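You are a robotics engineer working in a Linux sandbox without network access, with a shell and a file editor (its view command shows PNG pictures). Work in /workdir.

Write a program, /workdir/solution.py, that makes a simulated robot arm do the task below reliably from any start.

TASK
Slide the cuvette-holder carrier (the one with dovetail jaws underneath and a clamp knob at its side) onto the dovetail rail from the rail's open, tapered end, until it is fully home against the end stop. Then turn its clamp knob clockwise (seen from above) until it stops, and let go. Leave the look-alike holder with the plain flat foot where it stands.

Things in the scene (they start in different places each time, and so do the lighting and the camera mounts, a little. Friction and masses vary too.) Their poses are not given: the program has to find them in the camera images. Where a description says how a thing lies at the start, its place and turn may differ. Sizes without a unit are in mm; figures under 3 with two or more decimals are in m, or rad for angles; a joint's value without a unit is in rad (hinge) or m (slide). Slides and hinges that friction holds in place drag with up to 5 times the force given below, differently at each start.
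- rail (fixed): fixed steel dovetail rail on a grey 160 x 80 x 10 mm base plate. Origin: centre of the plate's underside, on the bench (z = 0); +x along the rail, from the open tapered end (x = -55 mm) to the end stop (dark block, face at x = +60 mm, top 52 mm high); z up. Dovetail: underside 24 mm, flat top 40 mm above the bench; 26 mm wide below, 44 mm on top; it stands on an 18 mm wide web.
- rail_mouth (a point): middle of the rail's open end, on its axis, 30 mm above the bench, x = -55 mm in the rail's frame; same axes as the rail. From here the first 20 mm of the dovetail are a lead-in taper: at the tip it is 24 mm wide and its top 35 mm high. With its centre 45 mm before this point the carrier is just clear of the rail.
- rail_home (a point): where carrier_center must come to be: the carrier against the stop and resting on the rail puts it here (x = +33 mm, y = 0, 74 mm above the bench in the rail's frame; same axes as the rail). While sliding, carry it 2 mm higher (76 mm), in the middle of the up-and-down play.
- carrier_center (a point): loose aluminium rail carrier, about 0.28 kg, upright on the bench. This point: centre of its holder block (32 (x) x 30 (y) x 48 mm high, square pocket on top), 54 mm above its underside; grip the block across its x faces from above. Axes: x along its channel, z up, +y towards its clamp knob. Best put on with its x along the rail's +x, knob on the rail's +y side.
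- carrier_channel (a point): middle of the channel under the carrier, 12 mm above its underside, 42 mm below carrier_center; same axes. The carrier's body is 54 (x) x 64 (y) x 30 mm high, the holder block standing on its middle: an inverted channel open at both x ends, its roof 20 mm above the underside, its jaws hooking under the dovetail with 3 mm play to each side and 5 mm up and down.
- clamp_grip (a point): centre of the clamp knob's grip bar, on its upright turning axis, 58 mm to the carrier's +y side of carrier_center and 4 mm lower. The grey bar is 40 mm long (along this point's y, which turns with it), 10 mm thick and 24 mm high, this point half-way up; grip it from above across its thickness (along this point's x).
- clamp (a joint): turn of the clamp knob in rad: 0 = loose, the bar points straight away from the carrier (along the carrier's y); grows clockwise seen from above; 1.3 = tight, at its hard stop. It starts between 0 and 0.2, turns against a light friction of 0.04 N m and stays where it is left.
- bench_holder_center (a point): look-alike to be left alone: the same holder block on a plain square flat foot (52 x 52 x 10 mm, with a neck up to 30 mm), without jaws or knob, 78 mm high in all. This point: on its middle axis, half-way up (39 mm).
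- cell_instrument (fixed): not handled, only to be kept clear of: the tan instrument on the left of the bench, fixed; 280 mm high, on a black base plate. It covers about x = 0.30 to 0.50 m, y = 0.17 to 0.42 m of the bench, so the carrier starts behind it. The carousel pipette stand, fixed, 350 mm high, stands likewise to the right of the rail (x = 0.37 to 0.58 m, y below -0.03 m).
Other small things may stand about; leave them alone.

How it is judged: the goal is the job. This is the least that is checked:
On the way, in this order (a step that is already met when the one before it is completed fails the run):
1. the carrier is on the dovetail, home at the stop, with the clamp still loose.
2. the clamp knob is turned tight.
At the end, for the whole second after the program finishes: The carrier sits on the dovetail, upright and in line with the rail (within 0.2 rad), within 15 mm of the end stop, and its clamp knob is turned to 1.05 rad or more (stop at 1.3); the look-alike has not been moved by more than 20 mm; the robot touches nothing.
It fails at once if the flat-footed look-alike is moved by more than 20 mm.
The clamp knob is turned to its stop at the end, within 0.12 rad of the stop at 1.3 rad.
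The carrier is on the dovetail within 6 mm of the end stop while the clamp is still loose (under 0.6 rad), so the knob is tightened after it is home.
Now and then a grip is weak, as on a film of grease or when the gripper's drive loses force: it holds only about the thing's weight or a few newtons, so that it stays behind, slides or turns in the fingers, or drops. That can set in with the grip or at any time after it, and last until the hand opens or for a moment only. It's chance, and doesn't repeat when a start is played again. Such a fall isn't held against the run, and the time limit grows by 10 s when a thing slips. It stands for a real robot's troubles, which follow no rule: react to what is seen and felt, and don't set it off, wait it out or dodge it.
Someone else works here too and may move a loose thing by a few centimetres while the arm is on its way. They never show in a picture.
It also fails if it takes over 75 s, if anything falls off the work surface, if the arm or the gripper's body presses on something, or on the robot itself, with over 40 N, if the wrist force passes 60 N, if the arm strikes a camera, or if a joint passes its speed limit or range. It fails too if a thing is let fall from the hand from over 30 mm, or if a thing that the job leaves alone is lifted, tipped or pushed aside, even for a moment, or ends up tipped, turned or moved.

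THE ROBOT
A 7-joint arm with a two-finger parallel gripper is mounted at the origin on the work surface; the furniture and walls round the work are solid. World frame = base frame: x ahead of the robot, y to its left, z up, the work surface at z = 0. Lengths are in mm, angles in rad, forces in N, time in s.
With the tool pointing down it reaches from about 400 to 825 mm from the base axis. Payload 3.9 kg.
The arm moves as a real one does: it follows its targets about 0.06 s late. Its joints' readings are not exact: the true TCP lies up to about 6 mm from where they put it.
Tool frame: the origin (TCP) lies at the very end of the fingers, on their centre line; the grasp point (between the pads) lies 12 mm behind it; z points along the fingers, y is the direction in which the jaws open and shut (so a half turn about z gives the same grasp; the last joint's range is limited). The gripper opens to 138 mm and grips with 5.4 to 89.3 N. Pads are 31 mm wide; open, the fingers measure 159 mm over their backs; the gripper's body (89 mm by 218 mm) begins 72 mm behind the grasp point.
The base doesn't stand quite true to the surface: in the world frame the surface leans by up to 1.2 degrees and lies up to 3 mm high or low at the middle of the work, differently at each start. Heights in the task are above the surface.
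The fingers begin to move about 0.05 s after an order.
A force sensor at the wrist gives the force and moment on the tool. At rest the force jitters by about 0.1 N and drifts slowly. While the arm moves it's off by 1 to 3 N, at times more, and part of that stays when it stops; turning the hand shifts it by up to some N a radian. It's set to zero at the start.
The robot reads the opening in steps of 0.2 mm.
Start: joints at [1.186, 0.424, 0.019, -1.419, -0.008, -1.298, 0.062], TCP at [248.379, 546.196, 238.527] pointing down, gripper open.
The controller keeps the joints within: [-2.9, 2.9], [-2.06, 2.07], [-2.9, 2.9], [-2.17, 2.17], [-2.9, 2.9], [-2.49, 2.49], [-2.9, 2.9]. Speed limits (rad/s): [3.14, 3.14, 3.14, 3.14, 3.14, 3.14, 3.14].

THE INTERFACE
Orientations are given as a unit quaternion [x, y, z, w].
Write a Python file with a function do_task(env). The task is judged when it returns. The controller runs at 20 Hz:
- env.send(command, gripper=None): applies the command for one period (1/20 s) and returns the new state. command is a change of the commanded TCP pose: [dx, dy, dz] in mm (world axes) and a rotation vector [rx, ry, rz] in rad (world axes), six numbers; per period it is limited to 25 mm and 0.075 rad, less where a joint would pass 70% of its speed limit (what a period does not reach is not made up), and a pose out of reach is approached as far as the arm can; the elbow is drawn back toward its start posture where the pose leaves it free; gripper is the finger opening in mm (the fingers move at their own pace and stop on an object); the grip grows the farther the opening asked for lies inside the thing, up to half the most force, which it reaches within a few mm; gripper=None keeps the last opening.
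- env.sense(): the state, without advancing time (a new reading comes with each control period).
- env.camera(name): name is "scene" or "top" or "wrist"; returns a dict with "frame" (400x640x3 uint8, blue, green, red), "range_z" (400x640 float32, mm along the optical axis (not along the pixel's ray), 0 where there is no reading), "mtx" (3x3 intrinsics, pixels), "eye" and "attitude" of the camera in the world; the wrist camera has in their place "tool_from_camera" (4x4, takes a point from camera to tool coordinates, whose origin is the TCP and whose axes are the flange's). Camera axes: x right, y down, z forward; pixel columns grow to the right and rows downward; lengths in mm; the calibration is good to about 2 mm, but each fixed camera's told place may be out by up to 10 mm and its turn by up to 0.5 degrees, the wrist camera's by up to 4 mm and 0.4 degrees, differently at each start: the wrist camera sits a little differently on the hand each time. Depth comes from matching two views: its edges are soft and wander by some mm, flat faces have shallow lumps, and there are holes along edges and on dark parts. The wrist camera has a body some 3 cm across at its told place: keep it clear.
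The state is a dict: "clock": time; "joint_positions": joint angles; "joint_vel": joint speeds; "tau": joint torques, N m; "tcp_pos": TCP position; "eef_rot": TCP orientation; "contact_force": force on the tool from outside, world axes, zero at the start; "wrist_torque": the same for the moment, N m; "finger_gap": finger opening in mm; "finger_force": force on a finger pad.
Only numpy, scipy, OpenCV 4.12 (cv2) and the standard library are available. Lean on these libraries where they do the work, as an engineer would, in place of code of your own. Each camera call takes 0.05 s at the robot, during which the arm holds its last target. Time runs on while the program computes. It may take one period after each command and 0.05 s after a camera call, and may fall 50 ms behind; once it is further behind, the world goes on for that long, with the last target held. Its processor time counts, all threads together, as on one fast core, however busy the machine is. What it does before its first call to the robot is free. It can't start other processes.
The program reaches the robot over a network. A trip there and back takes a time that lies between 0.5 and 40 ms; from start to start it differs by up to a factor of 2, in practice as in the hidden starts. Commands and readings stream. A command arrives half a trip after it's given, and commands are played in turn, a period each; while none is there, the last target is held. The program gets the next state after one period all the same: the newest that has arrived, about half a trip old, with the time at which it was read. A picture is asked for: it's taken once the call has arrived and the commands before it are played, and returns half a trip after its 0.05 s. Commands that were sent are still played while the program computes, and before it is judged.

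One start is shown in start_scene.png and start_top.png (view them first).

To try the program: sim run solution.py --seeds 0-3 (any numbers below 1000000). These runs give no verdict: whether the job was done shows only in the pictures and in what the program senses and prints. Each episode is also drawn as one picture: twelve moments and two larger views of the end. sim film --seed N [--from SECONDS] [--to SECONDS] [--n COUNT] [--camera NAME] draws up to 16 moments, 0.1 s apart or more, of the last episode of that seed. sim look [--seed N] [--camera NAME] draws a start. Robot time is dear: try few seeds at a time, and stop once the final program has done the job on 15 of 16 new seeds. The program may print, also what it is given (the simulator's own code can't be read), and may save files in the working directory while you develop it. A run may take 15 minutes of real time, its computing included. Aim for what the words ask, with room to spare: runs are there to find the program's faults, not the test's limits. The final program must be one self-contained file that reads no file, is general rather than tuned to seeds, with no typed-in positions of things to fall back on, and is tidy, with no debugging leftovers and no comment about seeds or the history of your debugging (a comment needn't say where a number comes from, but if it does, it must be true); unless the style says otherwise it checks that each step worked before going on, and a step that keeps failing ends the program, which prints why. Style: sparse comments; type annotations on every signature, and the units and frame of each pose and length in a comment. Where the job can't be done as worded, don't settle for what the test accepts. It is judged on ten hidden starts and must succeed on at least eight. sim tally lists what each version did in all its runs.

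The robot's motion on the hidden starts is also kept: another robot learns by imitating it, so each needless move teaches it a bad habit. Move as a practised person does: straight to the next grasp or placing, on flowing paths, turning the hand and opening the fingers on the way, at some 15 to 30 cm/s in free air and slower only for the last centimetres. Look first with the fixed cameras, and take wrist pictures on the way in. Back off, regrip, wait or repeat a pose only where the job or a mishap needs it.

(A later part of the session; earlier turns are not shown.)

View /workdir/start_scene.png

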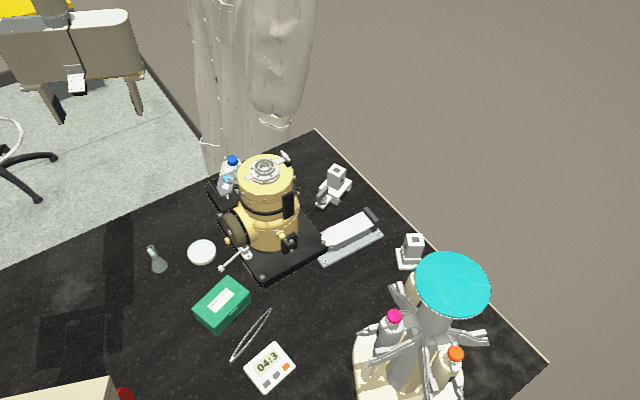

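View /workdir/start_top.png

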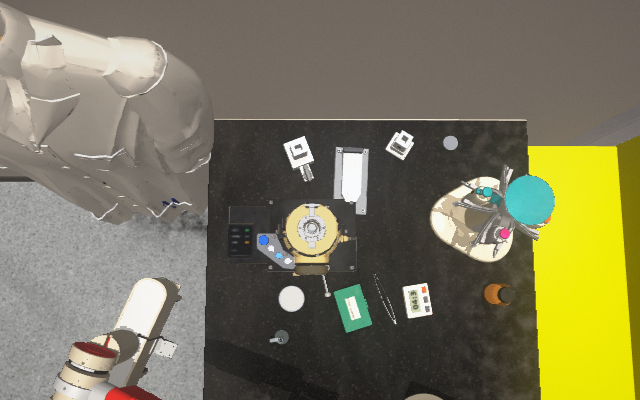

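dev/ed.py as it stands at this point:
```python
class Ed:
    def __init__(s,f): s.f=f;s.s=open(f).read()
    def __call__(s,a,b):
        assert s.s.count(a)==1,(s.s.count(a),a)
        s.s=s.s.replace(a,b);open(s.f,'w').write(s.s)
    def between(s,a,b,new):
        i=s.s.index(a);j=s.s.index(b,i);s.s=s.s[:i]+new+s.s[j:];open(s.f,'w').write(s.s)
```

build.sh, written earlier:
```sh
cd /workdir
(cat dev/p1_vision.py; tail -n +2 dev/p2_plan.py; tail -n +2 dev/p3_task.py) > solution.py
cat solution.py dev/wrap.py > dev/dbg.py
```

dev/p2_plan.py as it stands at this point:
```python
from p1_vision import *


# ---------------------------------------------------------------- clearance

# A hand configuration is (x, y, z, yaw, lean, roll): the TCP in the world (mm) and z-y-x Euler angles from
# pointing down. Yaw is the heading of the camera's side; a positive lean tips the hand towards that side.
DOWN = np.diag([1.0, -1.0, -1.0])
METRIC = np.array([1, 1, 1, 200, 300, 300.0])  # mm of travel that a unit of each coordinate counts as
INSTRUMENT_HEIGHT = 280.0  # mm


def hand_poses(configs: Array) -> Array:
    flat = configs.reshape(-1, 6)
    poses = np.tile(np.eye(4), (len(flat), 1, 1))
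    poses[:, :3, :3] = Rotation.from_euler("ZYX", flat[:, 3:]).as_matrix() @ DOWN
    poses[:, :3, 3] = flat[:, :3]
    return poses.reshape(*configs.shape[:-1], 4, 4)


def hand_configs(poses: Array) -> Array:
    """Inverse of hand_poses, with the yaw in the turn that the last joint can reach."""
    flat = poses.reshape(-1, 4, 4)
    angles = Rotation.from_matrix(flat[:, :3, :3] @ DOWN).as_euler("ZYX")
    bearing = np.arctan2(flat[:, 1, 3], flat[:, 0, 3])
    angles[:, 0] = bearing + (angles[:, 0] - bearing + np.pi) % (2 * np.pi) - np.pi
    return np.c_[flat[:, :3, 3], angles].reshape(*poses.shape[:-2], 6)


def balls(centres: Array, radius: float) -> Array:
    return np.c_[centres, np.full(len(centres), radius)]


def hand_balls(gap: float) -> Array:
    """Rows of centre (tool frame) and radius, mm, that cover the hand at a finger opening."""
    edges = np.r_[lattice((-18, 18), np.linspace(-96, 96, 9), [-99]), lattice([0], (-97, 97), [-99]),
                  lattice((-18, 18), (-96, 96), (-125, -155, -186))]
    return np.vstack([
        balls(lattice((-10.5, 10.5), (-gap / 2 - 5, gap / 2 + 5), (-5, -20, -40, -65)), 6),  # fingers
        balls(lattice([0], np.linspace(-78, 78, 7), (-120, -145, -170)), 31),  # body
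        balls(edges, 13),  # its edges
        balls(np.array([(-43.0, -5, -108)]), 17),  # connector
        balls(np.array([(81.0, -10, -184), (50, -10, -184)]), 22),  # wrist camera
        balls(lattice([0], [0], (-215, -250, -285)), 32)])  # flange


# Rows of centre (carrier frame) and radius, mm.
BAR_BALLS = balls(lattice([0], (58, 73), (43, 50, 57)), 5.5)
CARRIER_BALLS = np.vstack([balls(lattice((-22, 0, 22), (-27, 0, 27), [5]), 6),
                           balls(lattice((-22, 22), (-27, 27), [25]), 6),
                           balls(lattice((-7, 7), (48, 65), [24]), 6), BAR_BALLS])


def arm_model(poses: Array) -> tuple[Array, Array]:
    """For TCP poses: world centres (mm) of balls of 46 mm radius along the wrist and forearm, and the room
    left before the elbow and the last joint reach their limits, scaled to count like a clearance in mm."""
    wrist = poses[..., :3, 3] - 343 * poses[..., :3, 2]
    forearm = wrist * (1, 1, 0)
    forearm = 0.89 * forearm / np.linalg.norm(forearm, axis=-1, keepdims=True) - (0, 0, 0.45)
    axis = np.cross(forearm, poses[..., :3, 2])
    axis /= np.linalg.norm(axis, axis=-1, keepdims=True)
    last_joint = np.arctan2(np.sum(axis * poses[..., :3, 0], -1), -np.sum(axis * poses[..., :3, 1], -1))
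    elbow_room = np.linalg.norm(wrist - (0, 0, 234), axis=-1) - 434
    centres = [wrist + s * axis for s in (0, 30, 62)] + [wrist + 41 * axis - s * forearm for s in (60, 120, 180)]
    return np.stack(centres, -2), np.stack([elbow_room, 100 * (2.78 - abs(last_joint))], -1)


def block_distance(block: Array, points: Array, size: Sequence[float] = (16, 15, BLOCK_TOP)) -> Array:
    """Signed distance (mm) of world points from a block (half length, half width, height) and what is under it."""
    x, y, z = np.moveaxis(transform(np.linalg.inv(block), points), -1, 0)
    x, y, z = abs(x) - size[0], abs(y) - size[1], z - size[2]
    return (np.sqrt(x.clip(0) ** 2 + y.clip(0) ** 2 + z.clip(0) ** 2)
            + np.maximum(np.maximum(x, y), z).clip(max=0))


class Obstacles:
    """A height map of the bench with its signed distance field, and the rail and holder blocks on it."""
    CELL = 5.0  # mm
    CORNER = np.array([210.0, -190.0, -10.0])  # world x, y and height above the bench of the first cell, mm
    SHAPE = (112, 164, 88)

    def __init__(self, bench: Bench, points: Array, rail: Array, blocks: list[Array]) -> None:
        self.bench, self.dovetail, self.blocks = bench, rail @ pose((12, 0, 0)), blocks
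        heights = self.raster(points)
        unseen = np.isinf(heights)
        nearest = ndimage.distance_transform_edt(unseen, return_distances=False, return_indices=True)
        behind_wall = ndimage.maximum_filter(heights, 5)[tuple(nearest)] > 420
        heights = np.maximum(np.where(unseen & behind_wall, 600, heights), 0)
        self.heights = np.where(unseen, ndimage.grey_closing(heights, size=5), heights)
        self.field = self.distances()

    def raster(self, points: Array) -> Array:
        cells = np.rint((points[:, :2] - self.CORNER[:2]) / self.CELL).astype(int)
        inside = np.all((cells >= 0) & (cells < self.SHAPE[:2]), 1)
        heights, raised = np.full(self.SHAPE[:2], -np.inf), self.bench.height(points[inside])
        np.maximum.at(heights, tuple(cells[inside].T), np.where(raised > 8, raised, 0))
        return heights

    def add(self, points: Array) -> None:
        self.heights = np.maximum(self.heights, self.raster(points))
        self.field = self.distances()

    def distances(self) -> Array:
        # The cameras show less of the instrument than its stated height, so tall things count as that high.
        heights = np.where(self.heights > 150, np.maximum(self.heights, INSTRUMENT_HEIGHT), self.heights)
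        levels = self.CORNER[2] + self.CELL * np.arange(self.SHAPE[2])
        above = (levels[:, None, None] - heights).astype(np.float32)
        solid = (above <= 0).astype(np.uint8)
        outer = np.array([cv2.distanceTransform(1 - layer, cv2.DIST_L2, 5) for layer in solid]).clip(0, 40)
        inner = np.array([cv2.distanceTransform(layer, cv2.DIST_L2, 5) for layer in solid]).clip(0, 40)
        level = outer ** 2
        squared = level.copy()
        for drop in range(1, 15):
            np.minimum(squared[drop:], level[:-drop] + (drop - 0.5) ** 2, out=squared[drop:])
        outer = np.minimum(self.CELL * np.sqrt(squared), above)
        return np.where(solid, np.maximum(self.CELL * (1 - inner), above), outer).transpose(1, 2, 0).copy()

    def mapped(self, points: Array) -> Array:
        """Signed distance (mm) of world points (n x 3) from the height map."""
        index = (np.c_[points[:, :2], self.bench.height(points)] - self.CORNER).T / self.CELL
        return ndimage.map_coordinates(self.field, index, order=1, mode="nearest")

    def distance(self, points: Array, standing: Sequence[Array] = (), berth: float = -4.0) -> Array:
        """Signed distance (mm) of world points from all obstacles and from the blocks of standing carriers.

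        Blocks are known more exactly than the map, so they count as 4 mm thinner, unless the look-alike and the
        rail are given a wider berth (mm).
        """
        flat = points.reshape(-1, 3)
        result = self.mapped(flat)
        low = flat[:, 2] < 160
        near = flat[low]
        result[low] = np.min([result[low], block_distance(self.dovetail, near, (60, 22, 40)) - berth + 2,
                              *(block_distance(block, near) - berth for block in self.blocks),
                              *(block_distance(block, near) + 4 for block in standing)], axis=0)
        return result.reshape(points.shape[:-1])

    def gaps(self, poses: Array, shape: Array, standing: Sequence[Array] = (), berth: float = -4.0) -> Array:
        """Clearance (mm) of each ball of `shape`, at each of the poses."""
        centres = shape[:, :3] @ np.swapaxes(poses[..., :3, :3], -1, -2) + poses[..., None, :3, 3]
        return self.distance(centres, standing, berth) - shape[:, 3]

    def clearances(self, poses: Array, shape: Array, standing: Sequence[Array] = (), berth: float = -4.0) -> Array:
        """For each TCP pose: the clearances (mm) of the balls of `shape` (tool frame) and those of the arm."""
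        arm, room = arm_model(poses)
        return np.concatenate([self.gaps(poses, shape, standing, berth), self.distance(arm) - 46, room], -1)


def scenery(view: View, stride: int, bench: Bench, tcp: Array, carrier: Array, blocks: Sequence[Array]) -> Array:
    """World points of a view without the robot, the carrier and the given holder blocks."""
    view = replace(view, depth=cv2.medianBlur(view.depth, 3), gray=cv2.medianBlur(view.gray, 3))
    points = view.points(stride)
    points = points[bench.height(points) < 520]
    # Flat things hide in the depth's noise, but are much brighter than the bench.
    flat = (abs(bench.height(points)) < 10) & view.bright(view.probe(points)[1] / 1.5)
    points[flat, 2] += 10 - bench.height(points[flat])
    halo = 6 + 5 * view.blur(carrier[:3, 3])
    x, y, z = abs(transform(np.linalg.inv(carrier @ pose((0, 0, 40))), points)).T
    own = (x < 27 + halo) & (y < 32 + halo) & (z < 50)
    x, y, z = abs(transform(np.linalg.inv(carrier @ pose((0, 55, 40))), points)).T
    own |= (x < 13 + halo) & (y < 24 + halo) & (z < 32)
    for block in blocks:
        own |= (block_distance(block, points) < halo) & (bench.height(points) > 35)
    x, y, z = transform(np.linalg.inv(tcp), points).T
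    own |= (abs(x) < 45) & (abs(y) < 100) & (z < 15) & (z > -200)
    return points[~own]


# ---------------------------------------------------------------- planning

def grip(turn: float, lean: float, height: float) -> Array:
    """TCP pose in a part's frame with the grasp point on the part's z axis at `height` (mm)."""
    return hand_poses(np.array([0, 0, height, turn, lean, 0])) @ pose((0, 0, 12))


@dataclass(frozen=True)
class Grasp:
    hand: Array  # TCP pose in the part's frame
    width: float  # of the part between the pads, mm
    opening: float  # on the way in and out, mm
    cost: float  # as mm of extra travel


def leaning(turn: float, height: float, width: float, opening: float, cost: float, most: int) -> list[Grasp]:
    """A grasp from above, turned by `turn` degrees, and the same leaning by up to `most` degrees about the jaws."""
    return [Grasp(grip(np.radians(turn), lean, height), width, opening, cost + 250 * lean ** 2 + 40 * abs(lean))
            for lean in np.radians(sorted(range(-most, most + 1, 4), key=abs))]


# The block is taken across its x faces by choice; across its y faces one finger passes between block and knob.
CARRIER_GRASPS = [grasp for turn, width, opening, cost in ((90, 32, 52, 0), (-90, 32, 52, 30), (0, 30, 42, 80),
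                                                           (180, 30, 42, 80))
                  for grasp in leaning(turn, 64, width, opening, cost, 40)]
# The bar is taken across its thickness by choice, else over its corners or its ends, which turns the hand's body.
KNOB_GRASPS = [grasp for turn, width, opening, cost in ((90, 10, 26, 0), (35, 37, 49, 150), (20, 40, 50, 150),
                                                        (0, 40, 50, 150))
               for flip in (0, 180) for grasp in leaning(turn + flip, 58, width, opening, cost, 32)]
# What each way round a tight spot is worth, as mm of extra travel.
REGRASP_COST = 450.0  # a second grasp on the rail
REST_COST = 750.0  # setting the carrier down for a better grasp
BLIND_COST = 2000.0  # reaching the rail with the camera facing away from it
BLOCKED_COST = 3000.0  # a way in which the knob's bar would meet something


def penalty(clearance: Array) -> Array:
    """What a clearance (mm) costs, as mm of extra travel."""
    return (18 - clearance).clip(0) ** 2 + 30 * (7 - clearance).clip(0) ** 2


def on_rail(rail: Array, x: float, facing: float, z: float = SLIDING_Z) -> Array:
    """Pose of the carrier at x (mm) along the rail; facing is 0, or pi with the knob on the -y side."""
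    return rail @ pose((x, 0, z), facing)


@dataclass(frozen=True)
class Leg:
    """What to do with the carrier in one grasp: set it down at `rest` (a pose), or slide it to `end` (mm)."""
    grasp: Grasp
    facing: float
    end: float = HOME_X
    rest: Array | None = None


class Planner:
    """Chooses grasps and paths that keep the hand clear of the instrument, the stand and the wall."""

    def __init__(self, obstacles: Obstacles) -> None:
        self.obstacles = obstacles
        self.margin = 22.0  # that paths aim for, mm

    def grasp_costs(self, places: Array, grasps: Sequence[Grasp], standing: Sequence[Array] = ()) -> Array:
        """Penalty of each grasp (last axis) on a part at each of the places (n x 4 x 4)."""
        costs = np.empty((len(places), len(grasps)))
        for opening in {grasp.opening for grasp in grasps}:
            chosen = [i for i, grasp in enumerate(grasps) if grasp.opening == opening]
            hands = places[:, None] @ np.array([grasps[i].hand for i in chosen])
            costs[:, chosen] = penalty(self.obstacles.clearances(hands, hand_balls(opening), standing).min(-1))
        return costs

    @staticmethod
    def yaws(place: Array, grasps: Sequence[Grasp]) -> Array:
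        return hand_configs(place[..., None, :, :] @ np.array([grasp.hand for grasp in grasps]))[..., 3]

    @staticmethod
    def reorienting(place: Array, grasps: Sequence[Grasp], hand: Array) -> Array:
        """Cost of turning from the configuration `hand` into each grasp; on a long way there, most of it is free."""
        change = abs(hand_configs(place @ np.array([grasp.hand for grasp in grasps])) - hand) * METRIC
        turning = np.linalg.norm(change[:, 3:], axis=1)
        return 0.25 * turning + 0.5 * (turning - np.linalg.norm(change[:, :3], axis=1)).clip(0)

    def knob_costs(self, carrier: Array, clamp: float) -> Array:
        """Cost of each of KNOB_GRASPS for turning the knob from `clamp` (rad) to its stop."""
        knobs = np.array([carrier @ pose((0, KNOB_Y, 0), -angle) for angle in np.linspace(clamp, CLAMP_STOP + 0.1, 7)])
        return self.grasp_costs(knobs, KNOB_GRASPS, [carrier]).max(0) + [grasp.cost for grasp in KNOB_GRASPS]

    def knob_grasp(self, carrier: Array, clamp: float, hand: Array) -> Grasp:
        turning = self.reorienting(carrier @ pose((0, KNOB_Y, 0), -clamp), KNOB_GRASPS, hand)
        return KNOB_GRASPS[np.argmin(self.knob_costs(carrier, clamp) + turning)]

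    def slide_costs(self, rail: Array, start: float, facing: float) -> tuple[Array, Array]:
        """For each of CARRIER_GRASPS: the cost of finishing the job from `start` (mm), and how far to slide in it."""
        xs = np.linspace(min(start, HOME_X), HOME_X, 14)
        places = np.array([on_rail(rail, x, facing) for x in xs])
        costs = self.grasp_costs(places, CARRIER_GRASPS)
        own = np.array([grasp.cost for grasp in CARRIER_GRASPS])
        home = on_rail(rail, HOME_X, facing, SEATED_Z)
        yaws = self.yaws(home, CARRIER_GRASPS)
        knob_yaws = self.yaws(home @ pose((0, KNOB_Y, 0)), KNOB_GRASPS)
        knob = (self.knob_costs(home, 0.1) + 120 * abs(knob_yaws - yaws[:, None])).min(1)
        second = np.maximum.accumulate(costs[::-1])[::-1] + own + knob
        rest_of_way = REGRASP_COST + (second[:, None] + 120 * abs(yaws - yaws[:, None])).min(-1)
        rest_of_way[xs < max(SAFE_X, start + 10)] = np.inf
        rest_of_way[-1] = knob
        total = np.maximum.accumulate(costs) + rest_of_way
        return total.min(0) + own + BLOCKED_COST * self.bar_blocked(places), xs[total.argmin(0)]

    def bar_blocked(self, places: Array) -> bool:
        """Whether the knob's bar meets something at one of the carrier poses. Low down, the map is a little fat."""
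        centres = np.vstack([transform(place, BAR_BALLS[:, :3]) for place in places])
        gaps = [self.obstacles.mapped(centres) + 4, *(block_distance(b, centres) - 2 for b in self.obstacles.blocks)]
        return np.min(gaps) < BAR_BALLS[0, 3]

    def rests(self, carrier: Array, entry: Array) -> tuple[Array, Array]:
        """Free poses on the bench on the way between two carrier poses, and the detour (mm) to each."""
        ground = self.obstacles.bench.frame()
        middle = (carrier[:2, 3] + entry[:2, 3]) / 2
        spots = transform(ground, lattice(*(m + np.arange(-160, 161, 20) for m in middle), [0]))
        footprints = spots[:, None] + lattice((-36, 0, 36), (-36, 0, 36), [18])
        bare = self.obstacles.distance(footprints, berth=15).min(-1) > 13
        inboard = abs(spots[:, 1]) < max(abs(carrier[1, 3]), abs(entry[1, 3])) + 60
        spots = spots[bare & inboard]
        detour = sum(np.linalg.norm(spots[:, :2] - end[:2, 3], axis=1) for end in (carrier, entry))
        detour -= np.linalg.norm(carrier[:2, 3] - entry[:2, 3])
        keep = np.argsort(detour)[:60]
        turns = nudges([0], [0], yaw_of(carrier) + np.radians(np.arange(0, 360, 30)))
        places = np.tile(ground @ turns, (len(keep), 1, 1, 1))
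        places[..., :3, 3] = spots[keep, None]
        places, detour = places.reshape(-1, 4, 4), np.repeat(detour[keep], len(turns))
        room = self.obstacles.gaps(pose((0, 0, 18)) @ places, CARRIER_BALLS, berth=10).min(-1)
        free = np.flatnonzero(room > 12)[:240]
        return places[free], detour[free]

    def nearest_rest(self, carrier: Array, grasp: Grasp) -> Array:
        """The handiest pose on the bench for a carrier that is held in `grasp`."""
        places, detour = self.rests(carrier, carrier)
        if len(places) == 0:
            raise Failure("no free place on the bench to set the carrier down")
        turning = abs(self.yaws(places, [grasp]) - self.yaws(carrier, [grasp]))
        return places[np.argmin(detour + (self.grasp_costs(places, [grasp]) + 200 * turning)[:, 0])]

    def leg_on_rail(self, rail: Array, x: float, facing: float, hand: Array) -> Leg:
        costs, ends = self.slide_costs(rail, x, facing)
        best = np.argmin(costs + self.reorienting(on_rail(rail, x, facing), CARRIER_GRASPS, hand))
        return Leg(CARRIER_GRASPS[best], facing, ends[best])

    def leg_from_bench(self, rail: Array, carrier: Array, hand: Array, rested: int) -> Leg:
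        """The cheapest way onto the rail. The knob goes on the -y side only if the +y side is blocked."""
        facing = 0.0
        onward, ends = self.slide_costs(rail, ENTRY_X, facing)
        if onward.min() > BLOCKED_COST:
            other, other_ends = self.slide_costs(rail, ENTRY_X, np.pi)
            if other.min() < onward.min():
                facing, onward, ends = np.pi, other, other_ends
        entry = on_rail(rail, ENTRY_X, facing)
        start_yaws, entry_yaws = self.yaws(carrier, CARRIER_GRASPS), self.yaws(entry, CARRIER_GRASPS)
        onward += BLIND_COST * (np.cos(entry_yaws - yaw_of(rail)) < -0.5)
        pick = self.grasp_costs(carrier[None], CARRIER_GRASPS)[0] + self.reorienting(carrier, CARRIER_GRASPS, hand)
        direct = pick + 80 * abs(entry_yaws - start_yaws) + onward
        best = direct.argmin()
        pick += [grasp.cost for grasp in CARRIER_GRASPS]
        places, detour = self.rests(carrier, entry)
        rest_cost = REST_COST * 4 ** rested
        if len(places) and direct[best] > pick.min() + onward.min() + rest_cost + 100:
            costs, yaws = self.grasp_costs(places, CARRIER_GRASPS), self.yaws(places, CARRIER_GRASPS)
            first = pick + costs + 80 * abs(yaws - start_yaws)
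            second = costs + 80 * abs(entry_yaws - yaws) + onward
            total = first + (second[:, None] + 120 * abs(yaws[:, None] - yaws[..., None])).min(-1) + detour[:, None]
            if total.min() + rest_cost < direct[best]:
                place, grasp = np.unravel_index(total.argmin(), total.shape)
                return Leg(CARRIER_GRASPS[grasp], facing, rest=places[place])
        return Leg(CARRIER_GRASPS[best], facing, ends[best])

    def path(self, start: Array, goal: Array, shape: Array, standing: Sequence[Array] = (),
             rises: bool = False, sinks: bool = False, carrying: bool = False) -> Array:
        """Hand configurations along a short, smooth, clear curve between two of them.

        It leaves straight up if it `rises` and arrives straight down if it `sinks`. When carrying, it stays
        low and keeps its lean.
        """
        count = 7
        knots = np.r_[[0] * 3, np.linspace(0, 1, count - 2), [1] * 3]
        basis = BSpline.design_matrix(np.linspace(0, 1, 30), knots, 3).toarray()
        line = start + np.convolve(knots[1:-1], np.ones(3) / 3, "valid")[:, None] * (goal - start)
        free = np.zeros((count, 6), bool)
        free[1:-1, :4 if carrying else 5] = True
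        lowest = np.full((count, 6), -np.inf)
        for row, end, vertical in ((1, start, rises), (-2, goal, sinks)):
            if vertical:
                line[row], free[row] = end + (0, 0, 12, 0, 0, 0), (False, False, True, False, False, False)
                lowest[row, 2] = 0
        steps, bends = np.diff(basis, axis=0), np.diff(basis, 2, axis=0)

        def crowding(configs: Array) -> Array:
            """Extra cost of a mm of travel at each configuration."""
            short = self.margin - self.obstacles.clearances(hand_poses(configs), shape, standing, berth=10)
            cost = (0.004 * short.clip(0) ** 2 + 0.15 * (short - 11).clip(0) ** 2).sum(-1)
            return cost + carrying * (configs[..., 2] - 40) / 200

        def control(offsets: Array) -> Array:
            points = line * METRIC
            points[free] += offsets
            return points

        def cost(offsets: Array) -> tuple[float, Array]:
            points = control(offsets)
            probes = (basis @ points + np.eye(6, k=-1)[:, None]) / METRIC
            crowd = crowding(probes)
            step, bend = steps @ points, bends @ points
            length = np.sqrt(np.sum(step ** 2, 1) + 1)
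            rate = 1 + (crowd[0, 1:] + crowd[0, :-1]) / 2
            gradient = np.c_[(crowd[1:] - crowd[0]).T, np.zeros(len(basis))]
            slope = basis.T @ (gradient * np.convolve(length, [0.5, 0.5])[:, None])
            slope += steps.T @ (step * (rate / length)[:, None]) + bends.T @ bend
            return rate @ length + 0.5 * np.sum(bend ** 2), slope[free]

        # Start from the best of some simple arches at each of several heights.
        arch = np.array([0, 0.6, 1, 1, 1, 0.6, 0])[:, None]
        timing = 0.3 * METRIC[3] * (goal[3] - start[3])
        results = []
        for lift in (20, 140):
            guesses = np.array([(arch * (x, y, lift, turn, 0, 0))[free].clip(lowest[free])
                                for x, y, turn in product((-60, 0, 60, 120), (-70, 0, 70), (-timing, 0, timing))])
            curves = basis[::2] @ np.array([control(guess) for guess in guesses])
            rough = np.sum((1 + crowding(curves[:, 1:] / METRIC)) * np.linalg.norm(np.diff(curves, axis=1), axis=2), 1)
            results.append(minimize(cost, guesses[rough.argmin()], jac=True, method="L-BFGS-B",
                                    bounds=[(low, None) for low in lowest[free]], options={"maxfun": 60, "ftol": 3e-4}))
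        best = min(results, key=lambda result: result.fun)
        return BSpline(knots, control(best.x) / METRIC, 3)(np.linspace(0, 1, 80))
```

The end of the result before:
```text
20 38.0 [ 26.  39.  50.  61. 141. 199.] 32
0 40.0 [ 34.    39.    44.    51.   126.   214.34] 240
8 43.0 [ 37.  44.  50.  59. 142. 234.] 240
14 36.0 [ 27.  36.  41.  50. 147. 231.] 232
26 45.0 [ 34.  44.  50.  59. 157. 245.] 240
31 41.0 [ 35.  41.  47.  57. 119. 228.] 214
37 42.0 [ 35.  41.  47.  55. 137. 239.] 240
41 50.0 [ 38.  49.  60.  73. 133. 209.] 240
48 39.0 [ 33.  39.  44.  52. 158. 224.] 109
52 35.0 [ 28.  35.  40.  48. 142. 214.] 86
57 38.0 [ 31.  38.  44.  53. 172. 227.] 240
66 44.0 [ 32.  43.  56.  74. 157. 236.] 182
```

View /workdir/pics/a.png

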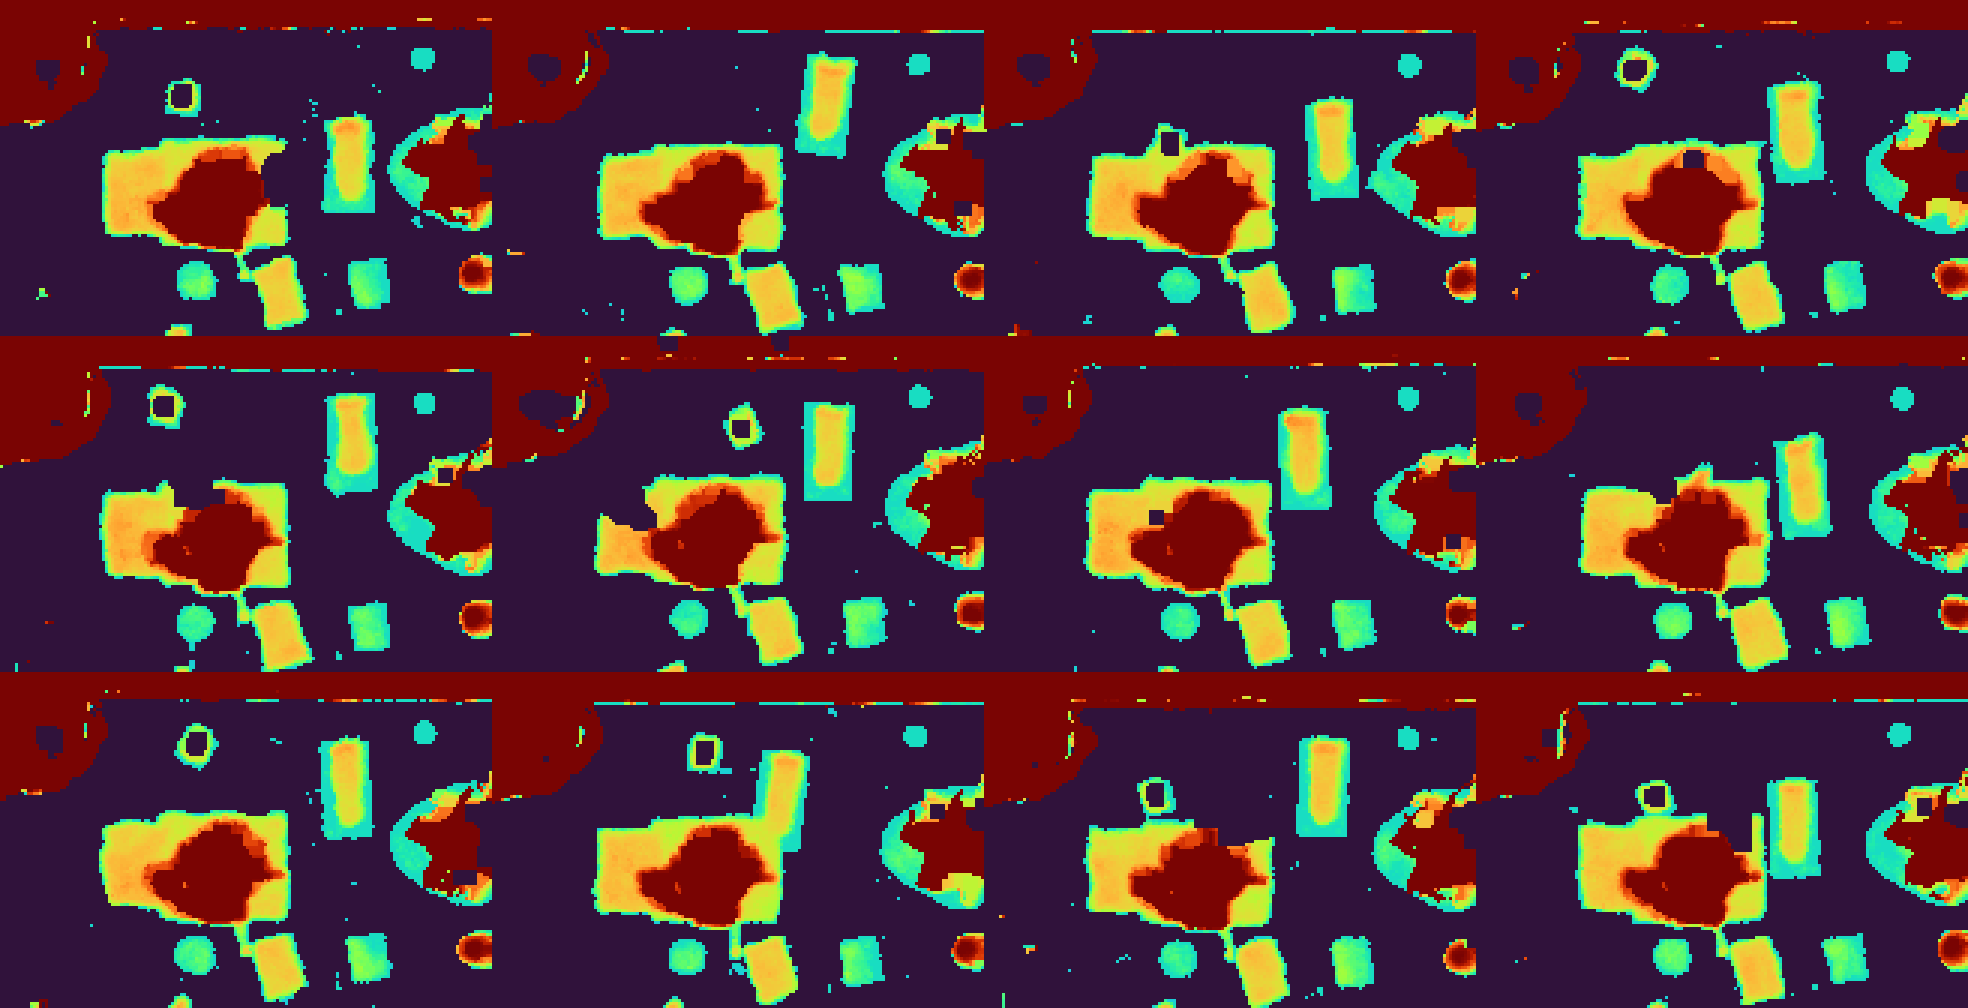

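```bash
cd /workdir; export OMP_NUM_THREADS=1 OPENBLAS_NUM_THREADS=1; python dev/t8.py $(seq 0 68) 103 > data/before.txt 2>&1; cd dev; python - <<'E'
from ed import Ed
r=Ed('p2_plan.py')
r.between('    def grasp_costs','    @staticmethod\n    def yaws','''    def grasp_costs(self, places: Array, grasps: Sequence[Grasp], standing: Sequence[Array] = (),
                    given: bool = False) -> Array:
        """Penalty of each grasp (last axis) on a part at each of the places (n x 4 x 4).

        At a place that is `given`, the lack of room that no grasp avoids is not counted.
        """
        hand, arm = np.empty((2, len(places), len(grasps)))
        for opening in {grasp.opening for grasp in grasps}:
            chosen, shape = [i for i, grasp in enumerate(grasps) if grasp.opening == opening], hand_balls(opening)
            room = self.obstacles.clearances(places[:, None] @ [grasps[i].hand for i in chosen], shape, standing)
            hand[:, chosen], arm[:, chosen] = room[..., :len(shape)].min(-1), room[..., len(shape):].min(-1)
        unavoidable = (4 - np.where(arm > 7, hand, -20).max(1, keepdims=True)).clip(0)
        return penalty(hand + given * unavoidable) + penalty(arm)

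''')
r('costs = self.grasp_costs(places, CARRIER_GRASPS)\n        own','costs = self.grasp_costs(places, CARRIER_GRASPS, given=True)\n        own')
r('''        pick = self.grasp_costs(carrier[None], CARRIER_GRASPS)[0] + self.reorienting(carrier, CARRIER_GRASPS, hand)''','''        pick = self.grasp_costs(carrier[None], CARRIER_GRASPS, given=True)[0]
        pick += self.reorienting(carrier, CARRIER_GRASPS, hand)''')
r('np.arange(-160, 161, 20)','np.arange(-260, 261, 20)')
r('max(abs(carrier[1, 3]), abs(entry[1, 3])) + 60','max(abs(carrier[1, 3]) + 40, 300)')
E
cd ..; python dev/t8.py $(seq 0 68) 103 > data/after.txt 2>&1; python - <<'E'
import re
def rd(f):
    o={}
    for b in re.split(r'(?m)^(?= ?\d+ init)',open(f).read())[1:]:
        o[int(b.split()[0])]=re.sub(r'\s+',' ',re.sub(r'\[hand.*?\]|init.*|carry','',b))
    return o
a,b=rd('data/before.txt'),rd('data/after.txt')
for k in a:
    if a[k]!=b[k]: print(a[k]);print(b[k]);print()
for x in a,b: print(sum('REST' in v for v in x.values()),sum('REVERSED' in v for v in x.values()),sum(v.count('slide')>1 for v in x.values()),len(x))
E
```

```text
 4 [ 0 16] pick -3 REST [588. 322.] [-180 20] pick 7 slide to -4 cl -6 bar 24 REVERSED [-180 0] pick 31 slide to 33 cl 17 bar 37 REVERSED knob [-90 0] 17 
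 4 [ 0 16] pick -3 REST [588. 322.] [-180 20] pick 7 slide to -14 cl -6 bar 24 REVERSED [-180 0] pick 31 slide to 33 cl 17 bar 33 REVERSED knob [-90 0] 17 

19 [-180 0] pick 26 REST [599. 306.] [90 4] pick 18 slide to 33 cl 3 bar 41 REVERSED knob [-180 0] 9 
19 [ 90 -16] pick 13 REST [479. 46.] [90 4] pick 21 slide to 33 cl 3 bar 41 REVERSED knob [-180 0] 9 

21 [90 20] pick -2 REST [402. 43.] [90 -8] pick 5 slide to 33 cl 11 bar 2 knob [90 0] 10 
21 [90 20] pick -2 REST [402. 23.] [90 -8] pick 5 slide to 33 cl 11 bar 2 knob [90 0] 10 

28 [-180 -4] pick 6 REST [594. 362.] [-180 24] pick 9 slide to -14 cl -13 bar 35 REVERSED [-180 0] pick 23 slide to 33 cl 23 bar 40 REVERSED knob [-90 0] 20 
28 [180 -8] pick 16 REST [554. 82.] [-180 20] pick 21 slide to -14 cl -13 bar 35 REVERSED [-180 0] pick 23 slide to 33 cl 23 bar 40 REVERSED knob [-90 0] 20 

29 [90 12] pick 4 REST [391. 85.] [0 8] pick 20 slide to -14 cl 1 bar -1 [ 0 -12] pick 29 slide to 33 cl 26 bar 40 knob [ 35 -20] 6 
29 [90 24] pick 6 REST [391. 45.] [0 8] pick 17 slide to -14 cl 1 bar -1 [ 0 -12] pick 29 slide to 33 cl 26 bar 40 knob [ 35 -20] 6 

49 [-180 -4] pick 16 REST [581. 373.] [-90 -32] pick 6 slide to 33 cl 4 bar 19 REVERSED knob [-90 -20] 19 
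49 [-180 0] pick 16 REST [401. 93.] [-90 -32] pick 20 slide to 33 cl 4 bar 19 REVERSED knob [-90 -20] 19 

50 [-180 -4] pick 11 REST [587. 338.] [-90 -16] pick 11 slide to 33 cl 16 bar 40 REVERSED knob [-90 -8] 20 
50 [180 -8] pick 21 REST [587. 38.] [-90 -16] pick 14 slide to 33 cl 16 bar 40 REVERSED knob [-90 -8] 20 

53 [-90 -40] pick 25 slide to 33 cl -7 bar 31 REVERSED knob [-180 0] 9 
53 [-90 -28] pick 44 slide to 33 cl -7 bar 31 REVERSED knob [-180 0] 9 

58 [90 16] pick 16 REST [563. 51.] [90 40] pick 17 slide to 33 cl -21 bar 20 REVERSED knob [-180 4] 9 
58 [90 24] pick 17 slide to 33 cl -22 bar 20 REVERSED knob [-180 0] 9 

61 [180 -16] pick 20 REST [444. 75.] [90 40] pick 11 slide to 33 cl -9 bar 38 REVERSED knob [-180 4] 9 
61 [0 8] pick 20 REST [584. 75.] [-90 -24] pick 19 slide to 33 cl -10 bar 38 REVERSED knob [-160 8] 9 

63 [90 20] pick 6 slide to 33 cl -7 bar 41 REVERSED knob [-180 0] 9 
63 [90 16] pick 7 slide to 33 cl -8 bar 41 REVERSED knob [-180 0] 9 

65 [90 0] pick 34 REST [487. 72.] [90 36] pick 15 slide to 33 cl -18 bar 35 REVERSED knob [-90 4] 20 
65 [90 16] pick 6 slide to 33 cl -20 bar 35 REVERSED knob [-180 0] 9 

66 [90 32] pick -8 REST [622. 209.] [-90 -24] pick 8 slide to 33 cl 19 bar 43 REVERSED knob [-90 8] 15 
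66 [90 8] pick -11 slide to 33 cl 23 bar 43 REVERSED knob [-90 8] 15 

67 [ 0 40] pick -1 REST [383. 34.] [ 90 -16] pick 9 slide to 33 cl 18 bar 39 REVERSED knob [-90 16] 16 
67 [90 8] pick -5 slide to 33 cl 13 bar 39 REVERSED knob [-90 16] 16 

34 24 19 70
30 24 19 70
```

```bash
cd /workdir; export OMP_NUM_THREADS=1 OPENBLAS_NUM_THREADS=1; cd dev; python - <<'E'
from ed import Ed
r=Ed('p2_plan.py')
r.between('        hand, arm = np.empty','    @staticmethod\n    def yaws','''        room = np.empty((len(places), len(grasps), 3))  # for the fingers, the hand's body and the arm
        for opening in {grasp.opening for grasp in grasps}:
            chosen, shape = [i for i, grasp in enumerate(grasps) if grasp.opening == opening], hand_balls(opening)
            gaps = self.obstacles.clearances(places[:, None] @ [grasps[i].hand for i in chosen], shape, standing)
            room[:, chosen] = np.minimum.reduceat(gaps, [0, FINGER_BALLS, len(shape)], axis=-1)
        if given:
            best = penalty(room).sum(-1).argmin(1)
            room += (4 - room[np.arange(len(places)), best, None]).clip(0)
        return penalty(room).sum(-1)

''')
r('the lack of room that no grasp avoids is not counted','the lack of room that even the best grasp has is not counted')
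r('''

def hand_poses''','''FINGER_BALLS = 16  # the first so many of hand_balls


def hand_poses''')
r('INSTRUMENT_HEIGHT = 280.0  # mm\n','INSTRUMENT_HEIGHT = 280.0  # mm\n')
E
sed -n 8,16p p2_plan.py; cd ..; python dev/t8.py $(seq 0 68) 103 > data/after.txt 2>&1; cat > dev/cmp.py <<'E'
import re
def rd(f):
    o={}
    for b in re.split(r'(?m)^(?= ?\d+ init)',open(f).read())[1:]:
        o[int(b.split()[0])]=re.sub(r'\s+',' ',re.sub(r'\[hand.*?\]|init.*|carry','',b))
    return o
a,b=rd('data/before.txt'),rd('data/after.txt')
for k in a:
    if a[k]!=b[k]: print(a[k]);print(b[k]);print()
for x in a,b: print(sum('REST' in v for v in x.values()),sum('REVERSED' in v for v in x.values()),sum(v.count('slide')>1 for v in x.values()),len(x))
E
python dev/cmp.py
```

```text
DOWN = np.diag([1.0, -1.0, -1.0])
METRIC = np.array([1, 1, 1, 200, 300, 300.0])  # mm of travel that a unit of each coordinate counts as
INSTRUMENT_HEIGHT = 280.0  # mm
FINGER_BALLS = 16  # the first so many of hand_balls


def hand_poses(configs: Array) -> Array:
    flat = configs.reshape(-1, 6)
    poses = np.tile(np.eye(4), (len(flat), 1, 1))
 1 [90 12] pick 12 REST [581. 251.] [ 90 -12] pick 13 slide to -14 cl 13 bar -1 [ 0 -4] pick 28 slide to 33 cl 18 bar 42 knob [20 0] 9 
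 1 [90 12] pick 12 REST [581. 251.] [ 90 -12] pick 13 slide to -14 cl 13 bar -1 [ 0 -4] pick 28 slide to 33 cl 18 bar 42 knob [20 -4] 9 

 4 [ 0 16] pick -3 REST [588. 322.] [-180 20] pick 7 slide to -4 cl -6 bar 24 REVERSED [-180 0] pick 31 slide to 33 cl 17 bar 37 REVERSED knob [-90 0] 17 
 4 [ 0 24] pick -3 REST [608. 62.] [-90 -32] pick 6 slide to 33 cl -13 bar 24 REVERSED knob [-90 -20] 19 

 6 [ 0 12] pick 2 REST [399. 54.] [ 90 -16] pick 13 slide to 33 cl 25 bar -0 knob [90 0] 7 
 6 [ 0 16] pick 2 REST [399. 54.] [ 90 -16] pick 13 slide to 33 cl 25 bar -0 knob [90 0] 7 

13 [0 0] pick 21 slide to 33 cl 8 bar 8 knob [ 90 -12] 1 
13 [0 0] pick 21 slide to 33 cl 8 bar 8 knob [ 90 -16] 1 

18 [ 0 -32] pick 3 REST [600. 166.] [90 -4] pick 19 slide to 33 cl 21 bar 2 knob [90 0] 5 
18 [ 0 -36] pick 3 REST [600. 166.] [90 -4] pick 19 slide to 33 cl 21 bar 2 knob [90 0] 5 

19 [-180 0] pick 26 REST [599. 306.] [90 4] pick 18 slide to 33 cl 3 bar 41 REVERSED knob [-180 0] 9 
19 [-180 4] pick 29 REST [399. 86.] [-90 -24] pick 26 slide to 33 cl 2 bar 41 REVERSED knob [-90 -12] 18 

20 [90 8] pick -9 slide to 33 cl 19 bar 43 knob [20 12] 8 
20 [-90 -24] pick -10 slide to 33 cl 17 bar 43 knob [0 0] 9 

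21 [90 20] pick -2 REST [402. 43.] [90 -8] pick 5 slide to 33 cl 11 bar 2 knob [90 0] 10 
21 [90 24] pick -2 REST [402. 23.] [90 -8] pick 5 slide to 33 cl 11 bar 2 knob [90 0] 10 

22 [-180 12] pick -10 REST [403. 76.] [90 -4] pick 19 slide to 33 cl 25 bar 17 knob [90 0] 11 
22 [ 0 -24] pick -11 REST [583. 176.] [90 -4] pick 18 slide to 33 cl 25 bar 17 knob [90 0] 11 

23 [ 0 12] pick 2 slide to -14 cl 6 bar 1 [ 0 -8] pick 28 slide to 33 cl 18 bar 43 knob [ 35 -20] 6 
23 [ 0 20] pick 5 REST [513. 50.] [ 0 12] pick 18 slide to -14 cl 6 bar 1 [ 0 -8] pick 28 slide to 33 cl 18 bar 43 knob [ 35 -20] 6 

28 [-180 -4] pick 6 REST [594. 362.] [-180 24] pick 9 slide to -14 cl -13 bar 35 REVERSED [-180 0] pick 23 slide to 33 cl 23 bar 40 REVERSED knob [-90 0] 20 
28 [-90 -12] pick 6 REST [294. 382.] [-90 -40] pick 33 slide to 33 cl -19 bar 35 REVERSED knob [-90 -16] 17 

29 [90 12] pick 4 REST [391. 85.] [0 8] pick 20 slide to -14 cl 1 bar -1 [ 0 -12] pick 29 slide to 33 cl 26 bar 40 knob [ 35 -20] 6 
29 [90 24] pick 6 REST [391. 45.] [ 0 12] pick 15 slide to -14 cl 1 bar -1 [ 0 -12] pick 29 slide to 33 cl 26 bar 40 knob [ 35 -20] 6 

34 [-180 20] pick -3 REST [549. 190.] [90 4] pick 15 slide to 33 cl 18 bar 33 knob [90 0] 20 
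34 [-180 28] pick -3 REST [429. 30.] [90 0] pick 16 slide to 33 cl 18 bar 33 knob [90 0] 20 

38 [-90 -4] pick 12 slide to 33 cl 13 bar 3 knob [0 8] 9 
38 [-90 -4] pick 12 slide to 33 cl 13 bar 3 knob [ 0 12] 8 

44 [-180 -4] pick 17 REST [471. 65.] [90 0] pick 39 slide to -14 cl 17 bar 44 [ 0 -12] pick 12 slide to 33 cl 12 bar 44 knob [35 -8] 9 
44 [-180 -4] pick 17 REST [471. 65.] [90 0] pick 39 slide to -14 cl 17 bar 44 [ 0 -12] pick 12 slide to 33 cl 12 bar 44 knob [ 35 -12] 9 

49 [-180 -4] pick 16 REST [581. 373.] [-90 -32] pick 6 slide to 33 cl 4 bar 19 REVERSED knob [-90 -20] 19 
49 [-180 0] pick 16 REST [401. 93.] [-90 -32] pick 20 slide to 33 cl 4 bar 19 REVERSED knob [-90 -20] 19 

50 [-180 -4] pick 11 REST [587. 338.] [-90 -16] pick 11 slide to 33 cl 16 bar 40 REVERSED knob [-90 -8] 20 
50 [180 -8] pick 21 REST [587. 38.] [-90 -16] pick 14 slide to 33 cl 16 bar 40 REVERSED knob [-90 -8] 20 

53 [-90 -40] pick 25 slide to 33 cl -7 bar 31 REVERSED knob [-180 0] 9 
53 [-90 -32] pick 44 slide to 33 cl -7 bar 31 REVERSED knob [-180 0] 9 

56 [90 8] pick 16 slide to 33 cl 11 bar 24 knob [0 0] 9 
56 [90 8] pick 16 slide to 33 cl 11 bar 24 knob [0 4] 9 

57 [ 0 12] pick 12 slide to -14 cl 7 bar 31 [ 0 -4] pick 23 slide to 33 cl 16 bar 42 knob [35 -4] 10 
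57 [ 0 12] pick 12 slide to -14 cl 7 bar 31 [ 0 -4] pick 23 slide to 33 cl 16 bar 42 knob [35 -8] 9 

58 [90 16] pick 16 REST [563. 51.] [90 40] pick 17 slide to 33 cl -21 bar 20 REVERSED knob [-180 4] 9 
58 [90 16] pick 16 REST [603. 71.] [90 28] pick 22 slide to 33 cl -21 bar 20 REVERSED knob [-180 0] 9 

61 [180 -16] pick 20 REST [444. 75.] [90 40] pick 11 slide to 33 cl -9 bar 38 REVERSED knob [-180 4] 9 
61 [0 8] pick 20 REST [584. 75.] [-90 -24] pick 19 slide to 33 cl -10 bar 38 REVERSED knob [-180 0] 9 

62 [90 -8] pick 25 slide to 5 cl 21 bar 39 [ 0 -8] pick 23 slide to 33 cl 23 bar 43 knob [35 -8] 9 
62 [90 -8] pick 25 slide to 5 cl 21 bar 39 [ 0 -8] pick 23 slide to 33 cl 23 bar 43 knob [ 35 -12] 9 

65 [90 0] pick 34 REST [487. 72.] [90 36] pick 15 slide to 33 cl -18 bar 35 REVERSED knob [-90 4] 20 
65 [90 0] pick 34 REST [507. 72.] [90 24] pick 23 slide to 33 cl -19 bar 35 REVERSED knob [-90 0] 20 

66 [90 32] pick -8 REST [622. 209.] [-90 -24] pick 8 slide to 33 cl 19 bar 43 REVERSED knob [-90 8] 15 
66 [90 28] pick -8 REST [642. 69.] [90 12] pick 16 slide to 33 cl 12 bar 43 REVERSED knob [-90 8] 15 

68 [ 0 16] pick 7 slide to 33 cl 4 bar 5 knob [0 4] 9 
68 [ 0 16] pick 7 slide to 33 cl 4 bar 5 knob [0 8] 9 

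103 [-90 8] pick -21 REST [599. 48.] [-90 -16] pick 39 slide to 33 cl 12 bar 41 REVERSED knob [-90 -4] 20 
103 [-90 28] pick -23 REST [579. 28.] [-90 -16] pick 15 slide to 33 cl 12 bar 41 REVERSED knob [-90 -4] 20 

34 24 19 70
35 24 17 70
```

```bash
cd /workdir; export OMP_NUM_THREADS=1 OPENBLAS_NUM_THREADS=1; cp data/after.txt data/before.txt; cd dev; python - <<'E'
from ed import Ed
r=Ed('p2_plan.py')
r('''        inboard = abs(spots[:, 1]) < max(abs(carrier[1, 3]) + 40, 300)
        spots = spots[bare & inboard]
''','''        # Well within the arm's reach, and not towards the bench's side edge.
        handy = (spots[:, 0] > 390) & (abs(spots[:, 1]) < max(abs(carrier[1, 3]) + 40, 300))
        spots = spots[bare & handy]
''')
r('FINGER_BALLS = 16  # the first so many of hand_balls','FINGER_BALLS = 16  # how many rows of hand_balls cover the fingers')
E
cd ..; python dev/t8.py $(seq 0 68) 103 > data/after.txt 2>&1; python dev/cmp.py; bash dev/build.sh; python -m pyflakes solution.py; awk 'length>120{print FNR": "length}' solution.py; sim run solution.py --seeds 200-203
```

```text
28 [-90 -12] pick 6 REST [294. 382.] [-90 -40] pick 33 slide to 33 cl -19 bar 35 REVERSED knob [-90 -16] 17 
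28 [-90 -12] pick 6 REST [634. 82.] [-90 -36] pick 20 slide to 33 cl -19 bar 35 REVERSED knob [-90 -16] 17 

67 [ 0 40] pick -1 REST [383. 34.] [ 90 -16] pick 9 slide to 33 cl 18 bar 39 REVERSED knob [-90 16] 16 
67 [180 -40] pick -1 REST [623. 274.] [-90 -4] pick 17 slide to 33 cl 18 bar 39 REVERSED knob [-90 16] 16 

35 24 17 70
35 24 17 70
seed 200: ran (20.61 s, 0.69 s of it while the program computed)
  peaks (forces smoothed over 0.04 s; joint_speed as a share of its limit): {'wrist_N': 8.33, 'joint_speed': 0.43}
  printed:
    Done: carrier 4.1 mm from home, 0.11 rad off line, knob on the +y side at 1.29 rad
seed 201: ran (25.62 s, 0.69 s of it while the program computed)
  peaks (forces smoothed over 0.04 s; joint_speed as a share of its limit): {'wrist_N': 17.52, 'joint_speed': 0.45}
  printed:
    Done: carrier 3.3 mm from home, 0.09 rad off line, knob on the +y side at 1.30 rad
seed 202: ran (20.87 s, 0.69 s of it while the program computed)
  peaks (forces smoothed over 0.04 s; joint_speed as a share of its limit): {'wrist_N': 14.06, 'joint_speed': 0.55}
  printed:
    Done: carrier 3.0 mm from home, 0.10 rad off line, knob on the +y side at 1.32 rad
seed 203: ran (32.6 s, 1.36 s of it while the program computed)
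  peaks (forces smoothed over 0.04 s; joint_speed as a share of its limit): {'wrist_N': 15.78, 'joint_speed': 0.36}; upsets: ['carrier was moved 23 mm at 2.4 s']
  printed:
    Done: carrier 4.1 mm from home, 0.10 rad off line, knob on the +y side at 1.30 rad
seed 200 drawn, picture: /workdir/pics/film_108_200.png
seed 201 drawn, picture: /workdir/pics/film_108_201.png
seed 202 drawn, picture: /workdir/pics/film_108_202.png
seed 203 drawn, picture: /workdir/pics/film_108_203.png
4 run
```

View /workdir/pics/film_108_201.png

View /workdir/pics/film_108_203.png

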